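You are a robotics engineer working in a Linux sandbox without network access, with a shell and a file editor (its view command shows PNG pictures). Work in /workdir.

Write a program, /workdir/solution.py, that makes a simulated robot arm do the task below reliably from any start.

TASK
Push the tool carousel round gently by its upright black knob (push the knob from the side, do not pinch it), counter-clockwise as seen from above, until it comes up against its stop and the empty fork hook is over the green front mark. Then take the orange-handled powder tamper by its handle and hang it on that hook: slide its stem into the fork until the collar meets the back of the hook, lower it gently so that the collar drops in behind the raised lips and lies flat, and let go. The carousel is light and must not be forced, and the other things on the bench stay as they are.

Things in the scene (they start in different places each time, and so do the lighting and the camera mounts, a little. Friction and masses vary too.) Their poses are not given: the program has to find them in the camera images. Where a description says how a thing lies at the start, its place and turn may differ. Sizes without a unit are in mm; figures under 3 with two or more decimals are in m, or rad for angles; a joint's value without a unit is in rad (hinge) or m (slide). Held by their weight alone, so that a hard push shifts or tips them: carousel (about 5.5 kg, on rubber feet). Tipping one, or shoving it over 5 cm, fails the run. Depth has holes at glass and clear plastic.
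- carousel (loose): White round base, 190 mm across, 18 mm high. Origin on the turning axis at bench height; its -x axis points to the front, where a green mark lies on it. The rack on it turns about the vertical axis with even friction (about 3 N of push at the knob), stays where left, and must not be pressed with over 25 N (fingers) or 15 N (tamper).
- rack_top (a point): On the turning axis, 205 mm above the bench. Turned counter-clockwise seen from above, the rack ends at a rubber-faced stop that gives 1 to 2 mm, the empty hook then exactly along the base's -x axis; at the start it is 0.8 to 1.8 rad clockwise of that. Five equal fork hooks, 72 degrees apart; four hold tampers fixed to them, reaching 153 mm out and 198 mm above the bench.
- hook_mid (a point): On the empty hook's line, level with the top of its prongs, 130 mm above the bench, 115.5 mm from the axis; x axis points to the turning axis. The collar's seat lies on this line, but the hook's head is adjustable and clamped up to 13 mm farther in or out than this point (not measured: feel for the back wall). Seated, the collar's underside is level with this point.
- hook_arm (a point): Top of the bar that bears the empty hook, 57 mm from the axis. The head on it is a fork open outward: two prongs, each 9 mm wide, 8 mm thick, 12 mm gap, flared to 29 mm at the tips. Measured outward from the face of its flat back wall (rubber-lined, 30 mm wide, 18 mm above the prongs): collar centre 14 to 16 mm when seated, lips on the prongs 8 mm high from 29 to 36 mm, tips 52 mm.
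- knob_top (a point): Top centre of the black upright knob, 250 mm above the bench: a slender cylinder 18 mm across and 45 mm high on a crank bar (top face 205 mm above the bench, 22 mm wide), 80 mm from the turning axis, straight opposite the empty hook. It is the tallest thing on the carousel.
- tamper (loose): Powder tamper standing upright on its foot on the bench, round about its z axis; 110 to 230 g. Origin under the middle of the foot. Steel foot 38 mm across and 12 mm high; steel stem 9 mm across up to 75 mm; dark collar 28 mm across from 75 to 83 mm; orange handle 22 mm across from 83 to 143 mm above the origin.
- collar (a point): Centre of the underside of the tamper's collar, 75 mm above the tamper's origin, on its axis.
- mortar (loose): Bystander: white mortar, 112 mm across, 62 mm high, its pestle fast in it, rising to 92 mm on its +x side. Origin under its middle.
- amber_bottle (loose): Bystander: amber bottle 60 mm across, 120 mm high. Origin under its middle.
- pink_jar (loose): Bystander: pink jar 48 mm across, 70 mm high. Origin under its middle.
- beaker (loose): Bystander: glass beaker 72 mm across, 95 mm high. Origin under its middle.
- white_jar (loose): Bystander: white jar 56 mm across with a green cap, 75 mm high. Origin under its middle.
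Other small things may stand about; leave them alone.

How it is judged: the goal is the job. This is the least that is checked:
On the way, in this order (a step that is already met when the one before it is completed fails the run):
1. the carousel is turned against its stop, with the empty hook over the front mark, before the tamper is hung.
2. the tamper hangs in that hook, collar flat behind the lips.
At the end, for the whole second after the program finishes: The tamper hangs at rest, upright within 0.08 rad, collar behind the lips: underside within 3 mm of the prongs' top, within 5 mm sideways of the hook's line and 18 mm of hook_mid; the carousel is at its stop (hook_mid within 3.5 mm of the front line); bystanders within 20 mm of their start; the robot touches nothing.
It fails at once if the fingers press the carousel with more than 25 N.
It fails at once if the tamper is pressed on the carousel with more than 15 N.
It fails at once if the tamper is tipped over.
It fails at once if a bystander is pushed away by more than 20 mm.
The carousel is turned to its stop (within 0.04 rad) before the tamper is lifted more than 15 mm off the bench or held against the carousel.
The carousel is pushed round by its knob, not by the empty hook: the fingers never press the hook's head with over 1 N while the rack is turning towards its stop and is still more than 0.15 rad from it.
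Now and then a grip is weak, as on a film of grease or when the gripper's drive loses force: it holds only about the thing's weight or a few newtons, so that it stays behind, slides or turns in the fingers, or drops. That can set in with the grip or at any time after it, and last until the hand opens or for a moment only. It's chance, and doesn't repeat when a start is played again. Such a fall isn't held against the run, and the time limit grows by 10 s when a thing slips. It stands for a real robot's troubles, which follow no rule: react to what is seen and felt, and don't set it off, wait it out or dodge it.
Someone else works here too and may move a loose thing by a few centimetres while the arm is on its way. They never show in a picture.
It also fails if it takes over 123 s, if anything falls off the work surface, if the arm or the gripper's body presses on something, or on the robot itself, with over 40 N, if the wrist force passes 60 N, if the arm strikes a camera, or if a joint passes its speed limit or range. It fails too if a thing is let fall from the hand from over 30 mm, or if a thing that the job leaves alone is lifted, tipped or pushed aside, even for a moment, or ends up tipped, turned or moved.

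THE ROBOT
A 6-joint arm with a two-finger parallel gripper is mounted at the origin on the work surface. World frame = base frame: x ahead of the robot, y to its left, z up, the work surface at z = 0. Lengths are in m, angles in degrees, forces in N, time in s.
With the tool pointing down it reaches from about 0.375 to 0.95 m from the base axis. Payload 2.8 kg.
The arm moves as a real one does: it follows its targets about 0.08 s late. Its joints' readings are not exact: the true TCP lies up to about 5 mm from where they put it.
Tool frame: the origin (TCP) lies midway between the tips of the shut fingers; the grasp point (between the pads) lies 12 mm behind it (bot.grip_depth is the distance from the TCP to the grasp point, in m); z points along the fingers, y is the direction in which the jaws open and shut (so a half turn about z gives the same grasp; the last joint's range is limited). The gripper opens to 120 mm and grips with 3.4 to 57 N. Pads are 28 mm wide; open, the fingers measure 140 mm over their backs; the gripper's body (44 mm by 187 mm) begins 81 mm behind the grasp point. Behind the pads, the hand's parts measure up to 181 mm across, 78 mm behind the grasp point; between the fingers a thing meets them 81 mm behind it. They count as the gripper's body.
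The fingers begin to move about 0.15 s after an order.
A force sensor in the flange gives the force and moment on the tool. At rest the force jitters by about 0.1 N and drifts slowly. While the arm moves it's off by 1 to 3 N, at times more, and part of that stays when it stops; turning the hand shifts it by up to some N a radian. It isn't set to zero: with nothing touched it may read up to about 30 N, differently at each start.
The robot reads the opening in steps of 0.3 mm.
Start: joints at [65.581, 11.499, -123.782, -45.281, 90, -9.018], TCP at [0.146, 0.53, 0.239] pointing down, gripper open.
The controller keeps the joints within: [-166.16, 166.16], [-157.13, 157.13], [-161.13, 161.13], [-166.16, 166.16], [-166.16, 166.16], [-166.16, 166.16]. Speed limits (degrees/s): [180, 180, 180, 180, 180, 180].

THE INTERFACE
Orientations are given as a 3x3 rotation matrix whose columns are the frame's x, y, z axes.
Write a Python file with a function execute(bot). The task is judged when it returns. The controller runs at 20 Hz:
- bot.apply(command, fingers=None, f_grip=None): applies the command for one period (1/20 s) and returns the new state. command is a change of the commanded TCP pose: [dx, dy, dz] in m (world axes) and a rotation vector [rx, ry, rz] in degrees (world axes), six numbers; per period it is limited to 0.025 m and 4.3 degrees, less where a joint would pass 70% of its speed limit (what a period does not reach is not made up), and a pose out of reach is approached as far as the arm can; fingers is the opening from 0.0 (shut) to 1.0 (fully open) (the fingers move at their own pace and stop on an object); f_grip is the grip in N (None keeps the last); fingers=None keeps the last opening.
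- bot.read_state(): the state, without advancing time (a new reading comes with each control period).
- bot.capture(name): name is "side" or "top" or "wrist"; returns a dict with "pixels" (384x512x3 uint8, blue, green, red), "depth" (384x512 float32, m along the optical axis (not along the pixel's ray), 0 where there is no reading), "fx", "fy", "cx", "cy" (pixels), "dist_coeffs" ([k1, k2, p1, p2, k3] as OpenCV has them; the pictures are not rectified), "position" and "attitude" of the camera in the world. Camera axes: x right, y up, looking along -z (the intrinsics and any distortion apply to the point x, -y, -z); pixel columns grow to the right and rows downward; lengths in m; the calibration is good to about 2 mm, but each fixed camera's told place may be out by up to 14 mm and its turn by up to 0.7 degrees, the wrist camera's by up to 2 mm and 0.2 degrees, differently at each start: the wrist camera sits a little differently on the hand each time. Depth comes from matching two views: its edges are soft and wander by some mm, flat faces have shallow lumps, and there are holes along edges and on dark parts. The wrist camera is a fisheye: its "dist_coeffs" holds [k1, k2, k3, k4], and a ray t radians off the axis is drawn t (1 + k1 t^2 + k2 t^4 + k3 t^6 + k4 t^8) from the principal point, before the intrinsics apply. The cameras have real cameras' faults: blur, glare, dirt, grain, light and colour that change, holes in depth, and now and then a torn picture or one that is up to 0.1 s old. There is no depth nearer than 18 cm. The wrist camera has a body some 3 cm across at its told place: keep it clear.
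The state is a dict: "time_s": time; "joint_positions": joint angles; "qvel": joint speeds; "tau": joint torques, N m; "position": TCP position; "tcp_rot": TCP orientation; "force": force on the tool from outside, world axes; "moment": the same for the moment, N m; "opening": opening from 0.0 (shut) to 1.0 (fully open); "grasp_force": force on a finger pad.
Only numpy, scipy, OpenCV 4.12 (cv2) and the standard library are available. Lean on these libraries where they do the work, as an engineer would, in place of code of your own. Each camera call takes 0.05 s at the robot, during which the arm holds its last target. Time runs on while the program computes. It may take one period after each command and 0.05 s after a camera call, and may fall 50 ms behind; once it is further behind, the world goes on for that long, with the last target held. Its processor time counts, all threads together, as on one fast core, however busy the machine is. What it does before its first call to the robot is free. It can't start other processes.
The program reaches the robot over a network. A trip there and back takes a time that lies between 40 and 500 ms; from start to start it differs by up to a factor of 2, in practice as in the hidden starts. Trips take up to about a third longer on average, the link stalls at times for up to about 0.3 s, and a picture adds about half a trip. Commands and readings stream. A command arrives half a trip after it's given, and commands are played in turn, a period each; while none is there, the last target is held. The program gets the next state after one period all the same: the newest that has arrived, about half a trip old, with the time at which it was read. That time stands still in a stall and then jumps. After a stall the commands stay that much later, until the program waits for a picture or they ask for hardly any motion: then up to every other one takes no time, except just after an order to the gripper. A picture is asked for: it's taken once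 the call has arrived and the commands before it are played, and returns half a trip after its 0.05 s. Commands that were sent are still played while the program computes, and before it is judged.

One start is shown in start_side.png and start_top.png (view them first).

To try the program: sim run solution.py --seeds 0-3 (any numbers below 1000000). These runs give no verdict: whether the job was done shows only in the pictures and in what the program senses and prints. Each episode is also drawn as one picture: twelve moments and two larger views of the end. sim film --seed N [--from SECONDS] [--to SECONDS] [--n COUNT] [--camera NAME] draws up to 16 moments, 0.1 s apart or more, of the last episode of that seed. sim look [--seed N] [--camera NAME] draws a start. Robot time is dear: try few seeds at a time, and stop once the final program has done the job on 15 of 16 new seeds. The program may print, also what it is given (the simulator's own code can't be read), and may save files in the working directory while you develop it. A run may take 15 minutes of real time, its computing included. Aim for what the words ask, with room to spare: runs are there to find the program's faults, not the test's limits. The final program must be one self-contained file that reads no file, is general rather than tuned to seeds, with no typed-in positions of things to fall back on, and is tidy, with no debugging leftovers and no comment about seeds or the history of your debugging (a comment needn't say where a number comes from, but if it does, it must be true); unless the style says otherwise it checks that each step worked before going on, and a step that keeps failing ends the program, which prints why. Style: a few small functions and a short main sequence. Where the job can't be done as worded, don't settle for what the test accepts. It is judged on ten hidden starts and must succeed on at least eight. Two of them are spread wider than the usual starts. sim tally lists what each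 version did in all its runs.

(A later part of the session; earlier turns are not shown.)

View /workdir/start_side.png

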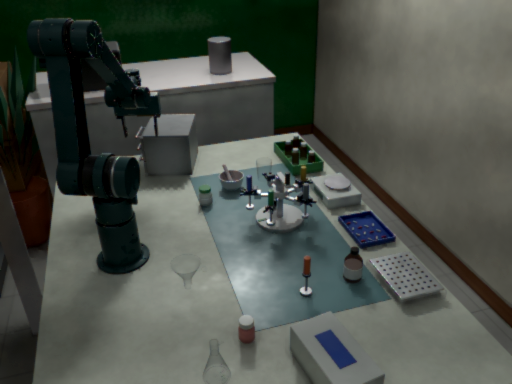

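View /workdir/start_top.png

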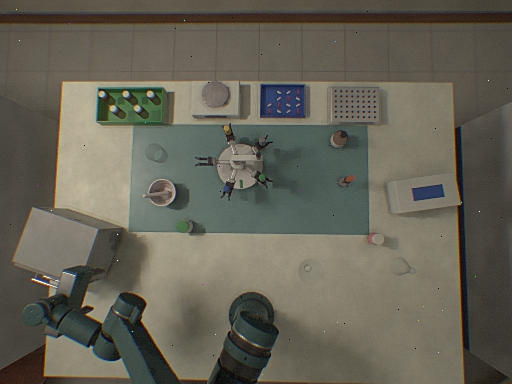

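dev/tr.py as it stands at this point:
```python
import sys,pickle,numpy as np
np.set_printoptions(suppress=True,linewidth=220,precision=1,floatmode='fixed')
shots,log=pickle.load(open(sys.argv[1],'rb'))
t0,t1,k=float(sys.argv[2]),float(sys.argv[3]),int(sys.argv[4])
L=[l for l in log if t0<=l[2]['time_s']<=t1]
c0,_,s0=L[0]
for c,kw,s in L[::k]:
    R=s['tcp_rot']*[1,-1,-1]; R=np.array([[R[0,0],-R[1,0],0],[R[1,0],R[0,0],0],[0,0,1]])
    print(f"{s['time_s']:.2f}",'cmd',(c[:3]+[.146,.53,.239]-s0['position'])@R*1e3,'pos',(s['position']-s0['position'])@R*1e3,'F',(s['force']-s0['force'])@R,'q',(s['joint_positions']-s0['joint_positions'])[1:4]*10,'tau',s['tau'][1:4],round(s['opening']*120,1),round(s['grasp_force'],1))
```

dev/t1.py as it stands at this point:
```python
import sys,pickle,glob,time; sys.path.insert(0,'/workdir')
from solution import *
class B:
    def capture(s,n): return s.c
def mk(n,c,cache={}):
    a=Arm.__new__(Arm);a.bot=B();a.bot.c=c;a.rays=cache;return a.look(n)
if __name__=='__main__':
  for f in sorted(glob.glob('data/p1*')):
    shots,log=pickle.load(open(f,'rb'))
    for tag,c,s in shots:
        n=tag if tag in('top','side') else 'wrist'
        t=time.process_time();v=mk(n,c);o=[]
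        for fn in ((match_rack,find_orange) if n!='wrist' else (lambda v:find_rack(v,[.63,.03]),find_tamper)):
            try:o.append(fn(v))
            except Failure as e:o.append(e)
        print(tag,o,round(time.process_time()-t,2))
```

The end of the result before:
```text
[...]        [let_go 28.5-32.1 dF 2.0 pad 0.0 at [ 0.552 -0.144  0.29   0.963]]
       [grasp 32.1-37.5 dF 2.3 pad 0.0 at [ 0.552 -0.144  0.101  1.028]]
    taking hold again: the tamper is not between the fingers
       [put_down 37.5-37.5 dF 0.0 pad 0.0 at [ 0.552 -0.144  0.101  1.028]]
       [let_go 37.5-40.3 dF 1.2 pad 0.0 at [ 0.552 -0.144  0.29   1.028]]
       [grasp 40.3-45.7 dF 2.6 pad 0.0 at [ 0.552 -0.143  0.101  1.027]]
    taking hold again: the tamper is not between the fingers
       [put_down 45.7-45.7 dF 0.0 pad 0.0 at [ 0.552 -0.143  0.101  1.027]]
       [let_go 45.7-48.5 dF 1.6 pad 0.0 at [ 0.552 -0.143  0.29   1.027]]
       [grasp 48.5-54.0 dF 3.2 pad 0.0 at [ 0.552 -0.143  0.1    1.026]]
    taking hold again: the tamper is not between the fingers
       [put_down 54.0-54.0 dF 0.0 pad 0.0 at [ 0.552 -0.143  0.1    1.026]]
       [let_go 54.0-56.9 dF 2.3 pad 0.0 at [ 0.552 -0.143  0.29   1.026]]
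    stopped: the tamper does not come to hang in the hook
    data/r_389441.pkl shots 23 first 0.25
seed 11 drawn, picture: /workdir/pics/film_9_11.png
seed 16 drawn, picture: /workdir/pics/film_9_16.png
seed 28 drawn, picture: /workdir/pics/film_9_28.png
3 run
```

```bash
cd /workdir; python3 dev/tr.py data/r_364528.pkl 42.5 51 3 | cut -c1-100; echo; python3 dev/tr.py data/r_365557.pkl 39.5 47.6 3| cut -c1-100; echo; python3 dev/tr.py data/r_365557.pkl 6.5 18 5 | cut -c1-100;  python3 - <<'E'
import sys,pickle; sys.path.insert(0,'/workdir/dev')
from t1 import *
np.set_printoptions(precision=4,suppress=True)
shots,log=pickle.load(open('data/r_365557.pkl','rb'))
for n,c,s in shots[1:5]:
    try: print(s['time_s'],s['position'],find_rack(mk(n,c),Rack([.68,.05],0,0)))
    except Failure as e: print(e)
shots,log=pickle.load(open('data/r_389441.pkl','rb'))
R=[]
for n,c,s in shots[5:9]:
    R.append(cv2.resize(c['pixels'][130:270,200:340],(420,420),interpolation=cv2.INTER_CUBIC))
    v=mk(n,c);m=near(v.points,[.552,-.144],.015)&between(v.points[:,2],.085,.15)
    print(s['time_s'],m.sum(),np.percentile(v.hsv[m],[10,50,90],axis=0).T)
cv2.imwrite('/tmp/m.png',np.hstack(R))
E
```

View /tmp/m.png

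```text
42.52 cmd [ 1.4 -0.2  0.5] pos [0.0 0.0 0.0] F [0.0 0.0 0.0] q [0.0 0.0 0.0] tau [-0.4 19.0 -1.2] 21
42.67 cmd [ 1.4 -0.2  0.5] pos [1.3 0.0 0.0] F [-0.1  0.3  0.3] q [1.3 1.8 0.5] tau [-0.6 18.9 -1.2]
42.82 cmd [ 1.4 -0.2  0.5] pos [ 1.3  0.0 -0.0] F [-0.1  0.2  0.2] q [1.3 1.9 0.6] tau [-0.6 19.1 -1
42.96 cmd [ 1.4 -0.2  0.5] pos [ 1.3  0.0 -0.0] F [ 0.0 -0.1  0.2] q [1.3 1.9 0.6] tau [-0.8 19.1 -1
43.07 cmd [ 1.4 -0.2  0.5] pos [ 1.3 -0.0 -0.0] F [-0.1  0.1  0.7] q [1.3 1.9 0.6] tau [-0.9 19.1 -1
43.27 cmd [ 1.7 -0.2  0.5] pos [ 1.3  0.0 -0.0] F [-0.2  0.0  0.2] q [1.3 1.9 0.6] tau [-1.1 19.1 -1
43.38 cmd [ 2.0 -0.2  0.5] pos [ 1.3 -0.0 -0.0] F [-0.1 -0.0  0.3] q [1.3 1.9 0.6] tau [-1.2 19.1 -1
43.57 cmd [ 2.3 -0.2  0.5] pos [ 1.3  0.0 -0.0] F [-0.2 -0.1  0.1] q [1.3 1.9 0.6] tau [ 0.6 20.2 -1
43.71 cmd [ 2.6 -0.2  0.5] pos [1.9 0.1 0.3] F [-0.2 -0.0  0.1] q [1.3 2.5 0.6] tau [ 3.4 19.2 -1.0]
43.82 cmd [ 2.9 -0.2  0.5] pos [2.2 0.1 0.2] F [-0.5  0.2  0.4] q [1.9 2.9 0.6] tau [-0.5 19.1 -0.8]
44.01 cmd [ 3.2 -0.2  0.5] pos [ 2.2  0.1 -0.2] F [-0.2  0.1  0.3] q [2.4 3.4 1.3] tau [-0.2 19.4 -1
44.17 cmd [ 3.5 -0.2  0.5] pos [ 2.6  0.1 -0.0] F [-0.2  0.0  0.3] q [2.7 3.8 1.3] tau [-0.1 19.3 -1
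44.33 cmd [ 3.8 -0.2  0.5] pos [ 3.0 -0.1  0.0] F [-0.4 -0.0  0.5] q [3.0 4.3 1.3] tau [-0.1 19.3 -1
44.47 cmd [ 4.1 -0.2  0.5] pos [ 3.3 -0.1  0.1] F [-0.3  0.1  0.1] q [3.3 4.6 1.3] tau [-0.1 19.3 -1
44.62 cmd [ 4.4 -0.2  0.5] pos [ 3.7 -0.1  0.1] F [-0.4  0.1 -0.2] q [3.6 5.1 1.3] tau [-0.2 19.3 -0
44.69 cmd [ 4.7 -0.2  0.5] pos [ 3.9 -0.1  0.1] F [-0.4  0.1  0.5] q [3.7 5.3 1.3] tau [-0.2 19.3 -0
44.92 cmd [ 4.8 -0.2  0.5] pos [ 4.1 -0.0 -0.0] F [-0.1 -0.2 -0.3] q [4.2 5.9 2.0] tau [-0.3 19.2 -1
45.04 cmd [ 5.1 -0.2  0.5] pos [ 4.2 -0.0 -0.0] F [-0.1 -0.1 -0.1] q [4.3 6.1 2.0] tau [ 0.2 19.5 -1
45.22 cmd [ 5.4 -0.2  0.5] pos [4.7 0.0 0.0] F [-0.5  0.0 -0.2] q [4.6 6.7 2.0] tau [-0.2 19.3 -1.2]
45.34 cmd [ 5.7 -0.2  0.5] pos [4.8 0.0 0.0] F [-0.4 -0.1 -0.4] q [4.8 6.9 2.0] tau [-0.2 19.4 -1.2]
45.49 cmd [ 6.0 -0.2  0.5] pos [5.2 0.1 0.1] F [-0.2 -0.2 -0.7] q [5.1 7.3 2.0] tau [-0.3 19.3 -0.9]
45.65 cmd [ 6.3 -0.2  0.5] pos [5.5 0.1 0.1] F [-0.5 -0.2 -0.2] q [5.4 7.7 2.0] tau [-0.3 19.3 -0.6]
45.78 cmd [ 6.6 -0.2  0.5] pos [ 5.5  0.1 -0.1] F [-0.5 -0.4 -0.7] q [5.7 8.1 2.7] tau [-0.5 19.5 -1
45.88 cmd [ 6.9 -0.2  0.5] pos [ 5.8  0.1 -0.0] F [-0.4 -0.4 -0.3] q [5.9 8.4 2.7] tau [-0.3 19.3 -1
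46.12 cmd [ 7.1 -0.2  0.5] pos [ 6.4 -0.1  0.0] F [-0.4 -0.2 -0.4] q [6.4 9.1 2.7] tau [-0.5 19.3 -1
46.22 cmd [ 7.4 -0.2  0.5] pos [ 6.5 -0.1  0.0] F [-0.4 -0.2 -0.1] q [6.5 9.2 2.7] tau [-0.2 19.6 -1
46.43 cmd [ 7.7 -0.2  0.5] pos [ 6.7 -0.1 -0.1] F [-1.6 -0.1 -0.1] q [6.9 9.5 2.9] tau [-0.2 20.3 -1
46.55 cmd [ 8.0 -0.2  0.5] pos [ 6.7 -0.1 -0.3] F [-1.9 -0.4 -0.1] q [ 7.2 10.0  3.5] tau [-0.7 20.3
46.71 cmd [ 8.1 -0.2  0.4] pos [ 6.8 -0.0 -0.4] F [-2.6 -0.3  0.5] q [ 7.5 10.2  3.7] tau [-0.8 20.9
46.87 cmd [ 8.0 -0.3  0.2] pos [ 7.0  0.0 -0.6] F [-4.3 -0.4  0.4] q [ 7.8 10.6  3.9] tau [-0.9 21.7
47.00 cmd [ 7.8 -0.3 -0.1] pos [ 7.1  0.1 -0.6] F [-4.8 -0.6  1.0] q [ 8.0 10.8  4.1] tau [-0.9 22.2
47.18 cmd [ 7.6 -0.3 -0.3] pos [ 7.1  0.1 -0.9] F [-4.9 -0.4  0.8] q [ 8.6 11.0  4.0] tau [-1.1 21.9
47.27 cmd [ 7.5 -0.3 -0.4] pos [ 7.1  0.1 -1.0] F [-4.6 -0.2  0.8] q [ 8.8 11.0  4.0] tau [-1.1 21.6
47.48 cmd [ 7.3 -0.3 -0.7] pos [ 7.1  0.1 -1.3] F [-4.3 -0.2  1.1] q [ 9.2 11.1  3.9] tau [-1.0 19.6
47.56 cmd [ 7.2 -0.3 -0.9] pos [ 7.1  0.1 -1.3] F [-4.1 -0.3  1.1] q [ 9.4 11.1  3.9] tau [-1.0 18.4
47.74 cmd [ 7.0 -0.4 -1.0] pos [ 7.2  0.1 -1.3] F [-5.8 -0.3  1.1] q [ 9.8 10.8  2.6] tau [-1.3 16.1
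47.88 cmd [ 6.8 -0.4 -1.3] pos [ 7.3  0.1 -1.4] F [-6.8 -0.5  1.5] q [10.0 10.8  2.1] tau [-1.3 14.9
48.08 cmd [ 6.5 -0.4 -1.5] pos [ 7.4  0.2 -1.5] F [-7.3 -0.4  1.3] q [10.5 10.7  1.4] tau [-1.3 13.4
48.23 cmd [ 6.2 -0.4 -1.7] pos [ 7.5  0.2 -1.6] F [-7.8 -0.5  1.5] q [10.8 10.6  0.9] tau [-1.5 11.9
48.35 cmd [ 5.8 -0.4 -1.9] pos [ 7.5  0.2 -1.6] F [-8.4 -0.7  1.8] q [11.0 10.6  0.4] tau [-1.5 10.4
48.52 cmd [ 5.4 -0.4 -2.2] pos [ 7.6  0.2 -1.6] F [-9.1 -0.2  1.8] q [11.3 10.5 -0.2] tau [-1.6  8.1
48.65 cmd [ 4.9 -0.5 -2.4] pos [ 7.7  0.2 -1.6] F [-9.3 -0.5  1.9] q [11.4 10.4 -0.6] tau [-1.6  6.4
48.83 cmd [ 4.5 -0.5 -2.6] pos [ 7.6  0.2 -1.7] F [-8.0 -0.5  1.4] q [11.5  9.7 -2.1] tau [-1.6  7.3
48.98 cmd [ 4.1 -0.5 -2.8] pos [ 7.5  0.2 -1.7] F [-7.0 -0.1  0.7] q [11.7  9.3 -3.1] tau [-1.6  6.9
49.13 cmd [ 3.8 -0.5 -3.1] pos [ 7.4  0.2 -1.7] F [-6.0  0.3  0.4] q [11.7  8.7 -4.2] tau [-1.6  6.5
49.27 cmd [ 3.5 -0.5 -3.3] pos [ 7.3  0.2 -1.7] F [-5.1  0.3  0.2] q [11.9  8.2 -5.2] tau [-1.6  6.1
49.43 cmd [ 3.3 -0.5 -3.5] pos [ 6.9  0.1 -1.7] F [-1.9  0.7 -0.2] q [11.9  6.7 -8.0] tau [-1.0  4.5
49.58 cmd [ 3.3 -0.5 -3.7] pos [ 6.4 -0.2 -1.8] F [0.1 0.2 0.4] q [11.9  5.4 -9.8] tau [-0.3  2.9 -7
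49.73 cmd [ 3.3 -0.5 -4.0] pos [ 4.7 -0.2 -3.0] F [-0.1  0.3  0.4] q [ 12.3   3.7 -10.1] tau [-0.5  
49.88 cmd [ 3.3 -0.5 -4.2] pos [ 3.9 -0.3 -3.7] F [-0.1  0.7  0.5] q [ 12.7   2.8 -10.7] tau [-0.3  
49.97 cmd [ 3.3 -0.5 -4.3] pos [ 3.9 -0.3 -3.8] F [0.0 0.8 0.8] q [ 13.0   2.7 -11.2] tau [-0.2  2.7
50.17 cmd [ 3.3 -0.5 -4.6] pos [ 3.8 -0.3 -4.1] F [0.6 0.9 1.5] q [ 13.7   2.4 -12.1] tau [ 0.2  2.3
50.33 cmd [ 3.3 -0.5 -4.8] pos [ 3.8 -0.3 -4.4] F [0.3 1.0 2.5] q [ 14.2   2.3 -12.8] tau [ 0.4  2.1
50.47 cmd [ 3.3 -0.5 -4.8] pos [ 3.8 -0.3 -4.6] F [0.4 1.3 3.2] q [ 14.7   2.2 -13.3] tau [ 0.6  1.8
50.58 cmd [ 3.3 -0.5 -4.8] pos [ 3.8 -0.3 -4.7] F [0.3 1.5 3.6] q [ 15.0   2.1 -13.8] tau [ 0.9  1.6
50.77 cmd [ 3.3 -0.5 -4.8] pos [ 3.5 -0.3 -5.2] F [1.8 1.6 1.4] q [ 15.7   2.0 -13.8] tau [-0.3  1.2
50.92 cmd [ 3.3 -0.5 -4.8] pos [ 2.8 -1.1 -5.7] F [0.1 0.4 2.0] q [ 15.6   1.3 -13.6] tau [-0.8  2.6

39.54 cmd [ 9.2 -0.3  0.6] pos [0.0 0.0 0.0] F [0.0 0.0 0.0] q [0.0 0.0 0.0] tau [-11.9  21.7  -1.1]
39.72 cmd [ 9.2 -0.3  0.6] pos [ 4.8 -0.0 -0.0] F [ 0.0 -0.0 -0.0] q [4.3 7.8 3.5] tau [-12.5  21.6 
39.84 cmd [ 9.2 -0.3  0.6] pos [ 7.3  0.0 -0.0] F [-0.1  0.4 -0.1] q [ 6.5 11.9  5.4] tau [-12.9  21
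39.90 cmd [ 9.2 -0.3  0.6] pos [ 8.2  0.0 -0.0] F [ 0.2  0.3 -0.2] q [ 7.3 13.2  6.0] tau [-13.1  21
40.14 cmd [ 9.2 -0.3  0.6] pos [ 9.2  0.0 -0.0] F [ 0.4  0.5 -0.0] q [ 8.2 14.9  6.8] tau [-13.3  21
40.28 cmd [ 9.2 -0.3  0.6] pos [ 9.2  0.0 -0.0] F [ 0.1 -0.0  0.0] q [ 8.2 14.9  6.8] tau [-13.5  21
40.45 cmd [ 9.2 -0.3  0.6] pos [9.2 0.0 0.0] F [0.5 0.5 0.3] q [ 8.2 14.9  6.8] tau [-13.7  21.7  -1
40.60 cmd [ 9.3 -0.3  0.6] pos [ 9.2  0.0 -0.0] F [ 0.1  0.4 -0.3] q [ 8.2 14.9  6.8] tau [-13.8  21
40.76 cmd [ 9.6 -0.3  0.6] pos [ 9.2 -0.0 -0.0] F [0.2 0.4 0.1] q [ 8.2 14.9  6.8] tau [-14.0  21.9 
40.91 cmd [ 9.9 -0.3  0.6] pos [ 9.2  0.0 -0.0] F [0.1 0.4 0.1] q [ 8.2 14.9  6.8] tau [-14.1  21.9 
41.01 cmd [10.2 -0.3  0.6] pos [ 9.1  0.0 -0.0] F [0.0 0.4 0.4] q [ 8.2 14.9  6.8] tau [-13.8  22.2 
41.22 cmd [10.5 -0.3  0.6] pos [9.9 0.0 0.6] F [-0.2  0.1 -0.2] q [ 8.1 15.6  6.8] tau [-9.8 21.7 -0
41.37 cmd [10.8 -0.3  0.6] pos [10.0  0.0  0.1] F [-0.3  0.1  0.1] q [ 8.8 16.3  7.5] tau [-13.2  21
41.48 cmd [11.1 -0.3  0.6] pos [10.0  0.1 -0.2] F [-0.3  0.0  0.4] q [ 9.1 16.5  7.7] tau [-13.0  22
41.64 cmd [11.4 -0.3  0.6] pos [10.5  0.1  0.0] F [-0.1  0.1 -0.0] q [ 9.3 17.0  7.7] tau [-12.9  21
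41.77 cmd [11.7 -0.3  0.6] pos [10.8  0.1  0.1] F [-0.1  0.1 -0.1] q [ 9.5 17.4  7.7] tau [-12.8  21
41.95 cmd [12.0 -0.3  0.6] pos [11.0  0.2 -0.1] F [-0.0  0.1  0.3] q [ 9.9 18.0  8.5] tau [-13.0  22
42.12 cmd [12.3 -0.3  0.6] pos [11.6 -0.2  0.1] F [-0.0  0.0  0.3] q [10.2 18.6  8.5] tau [-13.0  21
42.25 cmd [12.6 -0.3  0.6] pos [11.8 -0.2  0.1] F [0.2 0.2 0.1] q [10.4 19.0  8.5] tau [-13.0  21.8 
42.38 cmd [12.9 -0.3  0.6] pos [12.0 -0.2  0.1] F [-0.0 -0.1  0.4] q [10.5 19.2  8.5] tau [-12.8  22
42.53 cmd [13.2 -0.3  0.6] pos [12.0 -0.2 -0.1] F [0.3 0.1 0.2] q [10.8 19.6  9.2] tau [-13.1  22.0 
42.65 cmd [13.5 -0.3  0.6] pos [12.5 -0.2  0.0] F [ 0.1 -0.1  0.4] q [11.0 20.2  9.3] tau [-13.1  21
42.87 cmd [13.8 -0.3  0.6] pos [13.0 -0.1  0.0] F [-0.0 -0.2  0.2] q [11.5 21.0  9.6] tau [-13.2  21
43.02 cmd [14.1 -0.3  0.6] pos [13.2 -0.1  0.0] F [ 0.1 -0.1 -0.0] q [11.7 21.4  9.7] tau [-12.9  22
43.15 cmd [14.4 -0.3  0.6] pos [13.4 -0.1  0.0] F [ 0.1 -0.3  0.2] q [11.9 21.7  9.9] tau [-13.0  21
43.30 cmd [14.7 -0.3  0.6] pos [13.7 -0.1  0.0] F [-0.0  0.2  0.2] q [12.1 22.2 10.1] tau [-12.9  22
43.43 cmd [15.0 -0.3  0.6] pos [14.1 -0.0  0.1] F [-0.1 -0.1  0.2] q [12.4 22.8 10.3] tau [-13.1  21
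43.61 cmd [15.3 -0.3  0.6] pos [14.4 -0.0  0.0] F [0.1 0.0 0.2] q [12.8 23.3 10.6] tau [-13.1  21.9 
43.77 cmd [15.6 -0.3  0.6] pos [14.7 -0.0  0.1] F [0.2 0.0 0.3] q [13.1 23.9 10.9] tau [-13.1  22.0 
43.91 cmd [15.9 -0.3  0.6] pos [14.9  0.0 -0.1] F [-0.6  0.0  0.3] q [13.4 24.3 11.3] tau [-13.2  22
44.07 cmd [16.2 -0.3  0.6] pos [15.0  0.0 -0.2] F [-1.3 -0.0  0.5] q [13.6 24.7 11.6] tau [-13.2  22
44.21 cmd [16.4 -0.3  0.5] pos [15.2  0.1 -0.3] F [-2.1 -0.1  0.2] q [13.9 25.1 11.9] tau [-13.3  23
44.33 cmd [16.3 -0.3  0.3] pos [15.3  0.1 -0.4] F [-3.1 -0.1  0.8] q [14.1 25.4 12.1] tau [-13.4  23
44.52 cmd [16.2 -0.3  0.0] pos [15.6  0.1 -0.5] F [-4.3 -0.4  1.0] q [14.4 25.9 12.5] tau [-13.5  24
44.62 cmd [16.1 -0.3 -0.2] pos [15.7  0.2 -0.5] F [-5.2 -0.2  1.5] q [14.6 26.1 12.6] tau [-13.5  24
44.62 cmd [16.0 -0.3 -0.3] pos [15.7  0.2 -0.5] F [-5.2 -0.2  1.5] q [14.6 26.1 12.6] tau [-13.5  24
44.97 cmd [15.9 -0.3 -0.3] pos [15.6  0.2 -0.9] F [-4.6 -0.0  1.1] q [15.1 26.2 12.6] tau [-13.7  23
45.12 cmd [15.7 -0.4 -0.6] pos [15.6  0.2 -1.0] F [-4.7 -0.1  1.1] q [15.1 26.2 12.6] tau [-13.0  22
45.27 cmd [15.5 -0.4 -0.8] pos [15.6  0.2 -1.0] F [-4.8 -0.1  1.3] q [15.1 26.2 12.6] tau [-12.3  20
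45.40 cmd [15.3 -0.4 -1.0] pos [15.6  0.2 -1.0] F [-4.7  0.0  1.1] q [15.1 26.2 12.5] tau [-11.5  19
45.49 cmd [15.1 -0.4 -1.2] pos [15.8  0.2 -0.9] F [-5.5 -0.3  0.4] q [15.2 26.1 11.8] tau [-10.8  17
45.67 cmd [14.9 -0.4 -1.4] pos [15.8  0.3 -1.1] F [-6.3 -0.3  1.4] q [15.5 26.0 11.3] tau [-13.9  16
45.80 cmd [14.6 -0.5 -1.6] pos [15.9  0.3 -1.2] F [-6.9 -0.1  2.0] q [15.7 26.0 11.0] tau [-13.7  14
45.98 cmd [14.2 -0.5 -1.8] pos [16.0  0.3 -1.2] F [-7.4 -0.2  1.9] q [15.8 25.9 10.6] tau [-13.8  13
46.10 cmd [13.9 -0.5 -2.1] pos [16.0  0.3 -1.2] F [-7.5 -0.2  2.1] q [15.9 25.9 10.5] tau [-13.7  12
46.29 cmd [13.5 -0.6 -2.3] pos [16.1  0.3 -1.2] F [-8.4 -0.2  1.9] q [15.9 25.8 10.0] tau [-13.8  10
46.47 cmd [13.1 -0.6 -2.5] pos [16.2  0.3 -1.2] F [-8.6 -0.3  1.6] q [16.0 25.7  9.6] tau [-14.0   8
46.62 cmd [12.6 -0.6 -2.7] pos [16.0  0.3 -1.2] F [-7.8 -0.3  2.3] q [16.0 25.1  8.5] tau [-14.1   9
46.73 cmd [12.6 -0.6 -2.7] pos [15.9  0.3 -1.2] F [-7.2 -0.2  2.2] q [15.9 24.7  7.9] tau [-14.3   9
46.82 cmd [12.6 -0.6 -2.7] pos [15.8  0.3 -1.3] F [-6.8  0.1  1.8] q [16.0 24.4  7.3] tau [-14.6   8
47.04 cmd [12.6 -0.6 -2.7] pos [15.6  0.3 -1.4] F [-5.5  0.4  1.9] q [15.9 23.5  5.8] tau [-15.5   8
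47.20 cmd [12.6 -0.6 -2.7] pos [15.6  0.3 -1.4] F [-4.3  0.5  0.6] q [15.9 23.2  5.3] tau [-15.5   8
47.31 cmd [12.6 -0.6 -2.7] pos [17.9  0.0  0.7] F [0.4 0.4 1.9] q [15.6 24.1  2.3] tau [-16.3   3.0 
47.50 cmd [12.6 -0.6 -2.7] pos [14.8 -0.5 -1.9] F [ 0.6 -0.4  1.9] q [15.8 21.0  2.6] tau [-16.2   5
47.60 cmd [12.6 -0.6  4.8] pos [14.1 -0.4 -2.4] F [0.7 0.4 1.9] q [15.8 20.3  2.5] tau [-16.2   5.2 

6.52 cmd [ 68.7 -38.2  -2.1] pos [0.0 0.0 0.0] F [0.0 0.0 0.0] q [0.0 0.0 0.0] tau [-8.7 26.9 -0.9] 
6.75 cmd [105.4 -26.1  -3.2] pos [34.6 -8.6 -1.7] F [-1.3  0.2 -0.6] q [19.2 23.5  4.7] tau [-8.7 28
7.00 cmd [123.0   5.1  -3.8] pos [74.6  3.0 -3.3] F [-1.0  1.6 -0.4] q [41.9 52.9 11.4] tau [-12.8  
7.24 cmd [119.2  32.3  -3.8] pos [101.5  27.4  -4.7] F [-1.5  0.8 -0.2] q [61.2 78.7 18.1] tau [-15.
7.50 cmd [114.2  47.2  -3.8] pos [113.3  46.5  -5.6] F [-1.9  1.1  0.1] q [72.8 94.5 22.5] tau [-18.
7.77 cmd [113.7  48.4  -3.8] pos [113.6  48.3  -5.2] F [-1.8  1.5 -0.0] q [73.2 95.6 22.9] tau [-22.
8.71 cmd [113.7  48.4  -9.6] pos [113.6  48.3  -5.2] F [-2.2  1.1  0.0] q [73.2 95.6 22.8] tau [-39.
8.82 cmd [113.7  48.4 -35.8] pos [113.6  48.3  -5.2] F [-1.7  1.4  0.0] q [73.2 95.6 22.8] tau [-42.
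9.18 cmd [113.7  48.4 -64.1] pos [114.3  50.4  -4.0] F [-2.0  1.1  0.4] q [73.8 95.8 17.7] tau [-13.
9.47 cmd [113.7  48.5 -73.9] pos [113.7  48.4 -33.9] F [-2.4  1.8  0.6] q [ 94.7  75.4 -19.3] tau [-
9.72 cmd [114.6  50.8 -73.9] pos [113.6  48.2 -63.6] F [-2.2  1.2 -0.1] q [119.4  58.3 -60.5] tau [-
9.95 cmd [115.3  52.7 -73.9] pos [113.6  48.2 -75.0] F [-1.9  1.7  0.6] q [129.7  52.3 -76.9] tau [-
10.20 cmd [115.5  54.1 -72.4] pos [113.6  48.3 -76.6] F [-2.0  1.2 -0.1] q [131.3  52.7 -77.2] tau [
10.46 cmd [116.2  58.2 -72.4] pos [115.1  53.1 -74.1] F [-2.2  1.7  0.0] q [133.9  59.4 -76.9] tau [
10.68 cmd [117.3  63.5 -72.4] pos [115.7  52.7 -73.2] F [-1.9  1.5 -0.3] q [133.9  62.5 -72.1] tau [
10.97 cmd [121.1  65.1 -72.4] pos [119.9  50.4 -72.7] F [-2.1  0.7  0.7] q [138.2  70.9 -68.0] tau [
11.19 cmd [125.4  66.4 -72.4] pos [125.3  47.5 -72.9] F [-1.9  1.2 -0.4] q [144.4  81.2 -63.6] tau [
11.39 cmd [129.8  67.1 -72.4] pos [130.1  43.8 -73.0] F [-1.9  1.8 -0.5] q [151.0  92.6 -58.8] tau [
11.71 cmd [137.8  58.8 -72.4] pos [138.4  35.4 -73.1] F [-1.3 -3.0  0.8] q [162.9 113.6 -49.1] tau [
11.93 cmd [142.9  54.6 -72.4] pos [145.2  28.2 -73.1] F [ 1.0 -3.1  0.8] q [172.2 129.6 -42.7] tau [
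12.18 cmd [148.5  45.3 -72.4] pos [152.1  18.0 -73.2] F [ 3.7 -4.7  0.4] q [183.2 148.8 -34.8] tau [
12.45 cmd [153.3  33.4 -72.4] pos [156.1   7.9 -73.3] F [ 3.7 -5.1  0.1] q [193.8 167.4 -26.8] tau [
12.68 cmd [156.2  22.9 -72.4] pos [157.8  -0.5 -73.4] F [ 3.0 -4.1 -0.3] q [201.9 181.8 -20.3] tau [
12.97 cmd [158.2   8.3 -72.4] pos [158.9 -10.3 -73.6] F [ 1.3 -3.7  0.3] q [209.9 196.2 -13.8] tau [
13.22 cmd [158.6  -3.4 -72.4] pos [158.9 -17.8 -73.7] F [ 1.1 -4.5  0.3] q [215.2 205.7  -9.4] tau [
13.45 cmd [158.0 -14.0 -72.4] pos [157.8 -22.1 -73.7] F [ 0.3 -4.1  0.3] q [218.5 211.8  -6.3] tau [
13.64 cmd [157.3 -20.7 -72.4] pos [156.8 -23.3 -73.5] F [-0.1 -4.3 -0.4] q [220.1 215.0  -4.7] tau [
13.96 cmd [156.7 -24.7 -72.4] pos [156.5 -24.6 -73.3] F [-0.5 -4.0 -1.3] q [221.0 217.0  -3.8] tau [
14.16 cmd [156.7 -24.8 -72.4] pos [156.5 -24.6 -73.3] F [-0.6 -4.5 -1.4] q [221.0 217.0  -3.8] tau [
14.45 cmd [156.7 -24.8 -72.4] pos [156.5 -24.6 -73.3] F [-0.6 -4.3 -1.7] q [221.0 217.1  -3.7] tau [
14.62 cmd [156.9 -24.0 -72.4] pos [156.5 -24.5 -73.3] F [-0.7 -4.5 -1.6] q [221.0 217.1  -3.7] tau [
14.92 cmd [157.0 -23.2 -72.4] pos [156.5 -24.8 -73.3] F [-1.1 -4.7 -1.8] q [221.1 217.2  -3.7] tau [
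15.21 cmd [156.9 -24.2 -72.4] pos [156.3 -25.4 -72.8] F [-1.3 -4.4 -3.2] q [221.2 218.0  -3.4] tau [
15.45 cmd [156.8 -25.0 -72.4] pos [156.4 -26.2 -72.9] F [-2.7 -4.4 -2.5] q [221.9 219.0  -3.4] tau [
15.71 cmd [156.7 -25.8 -72.4] pos [156.3 -27.3 -72.9] F [-2.7 -4.7 -2.0] q [222.4 219.9  -2.7] tau [
15.92 cmd [156.6 -26.4 -72.4] pos [156.2 -28.1 -72.9] F [-3.0 -4.2 -1.9] q [222.8 220.6  -2.4] tau [
16.22 cmd [156.4 -27.8 -72.4] pos [156.0 -29.2 -72.9] F [-3.0 -4.6 -1.9] q [223.3 221.7  -2.0] tau [
16.47 cmd [156.2 -28.7 -72.4] pos [155.8 -30.2 -72.9] F [-3.0 -4.1 -2.3] q [223.8 222.5  -1.6] tau [
16.69 cmd [156.0 -29.4 -72.4] pos [155.7 -31.0 -72.9] F [-3.1 -4.6 -2.0] q [224.2 223.2  -1.3] tau [
16.93 cmd [155.9 -30.3 -72.4] pos [155.5 -32.1 -72.9] F [-3.7 -5.0 -1.8] q [224.6 223.9  -0.9] tau [
17.21 cmd [155.6 -31.3 -72.4] pos [155.3 -34.1 -73.0] F [-4.7 -6.9 -1.3] q [225.0 224.7  -0.4] tau [
17.45 cmd [155.5 -32.0 -72.4] pos [155.1 -35.8 -73.0] F [-5.2 -8.1 -0.9] q [225.3 225.3   0.1] tau [
17.69 cmd [155.2 -37.2 -72.4] pos [154.9 -37.6 -73.0] F [-6.0 -9.7 -0.3] q [225.6 226.0   0.5] tau [
17.94 cmd [154.8 -46.3 -72.4] pos [154.6 -39.3 -73.0] F [ -6.6 -11.4  -0.6] q [226.0 226.6   1.0] ta
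5.1667 [0.5817 0.1559 0.297 ] Rack(centre=array([0.687 , 0.0744]), angle=np.float64(1.8756477656569053), dz=np.float64(-0.003155281065722687))
8.5667 [ 0.6831 -0.0075  0.2888] Rack(centre=array([0.6916, 0.0735]), angle=np.float64(1.8745479002049614), dz=np.float64(-0.0015948826115113335))
20.2583 [0.7699 0.0408 0.2904] Rack(centre=array([0.7101, 0.0708]), angle=np.float64(3.052064345294518), dz=np.float64(-0.002076339080655354))
cannot see the carousel
26.2583 195 [[  2.    7.  176. ]
 [ 21.8  55.  107. ]
 [108.  139.  180. ]]
28.8583 62 [[  2.    8.5  70.8]
 [ 14.1  47.   62.9]
 [105.1 112.  119.9]]
29.2583 63 [[  2.    8.   80. ]
 [ 15.2  47.   62. ]
 [105.  111.  120. ]]
29.6167 60 [[  2.   10.   66.6]
 [ 17.7  50.   71. ]
 [105.9 112.  121.1]]
```

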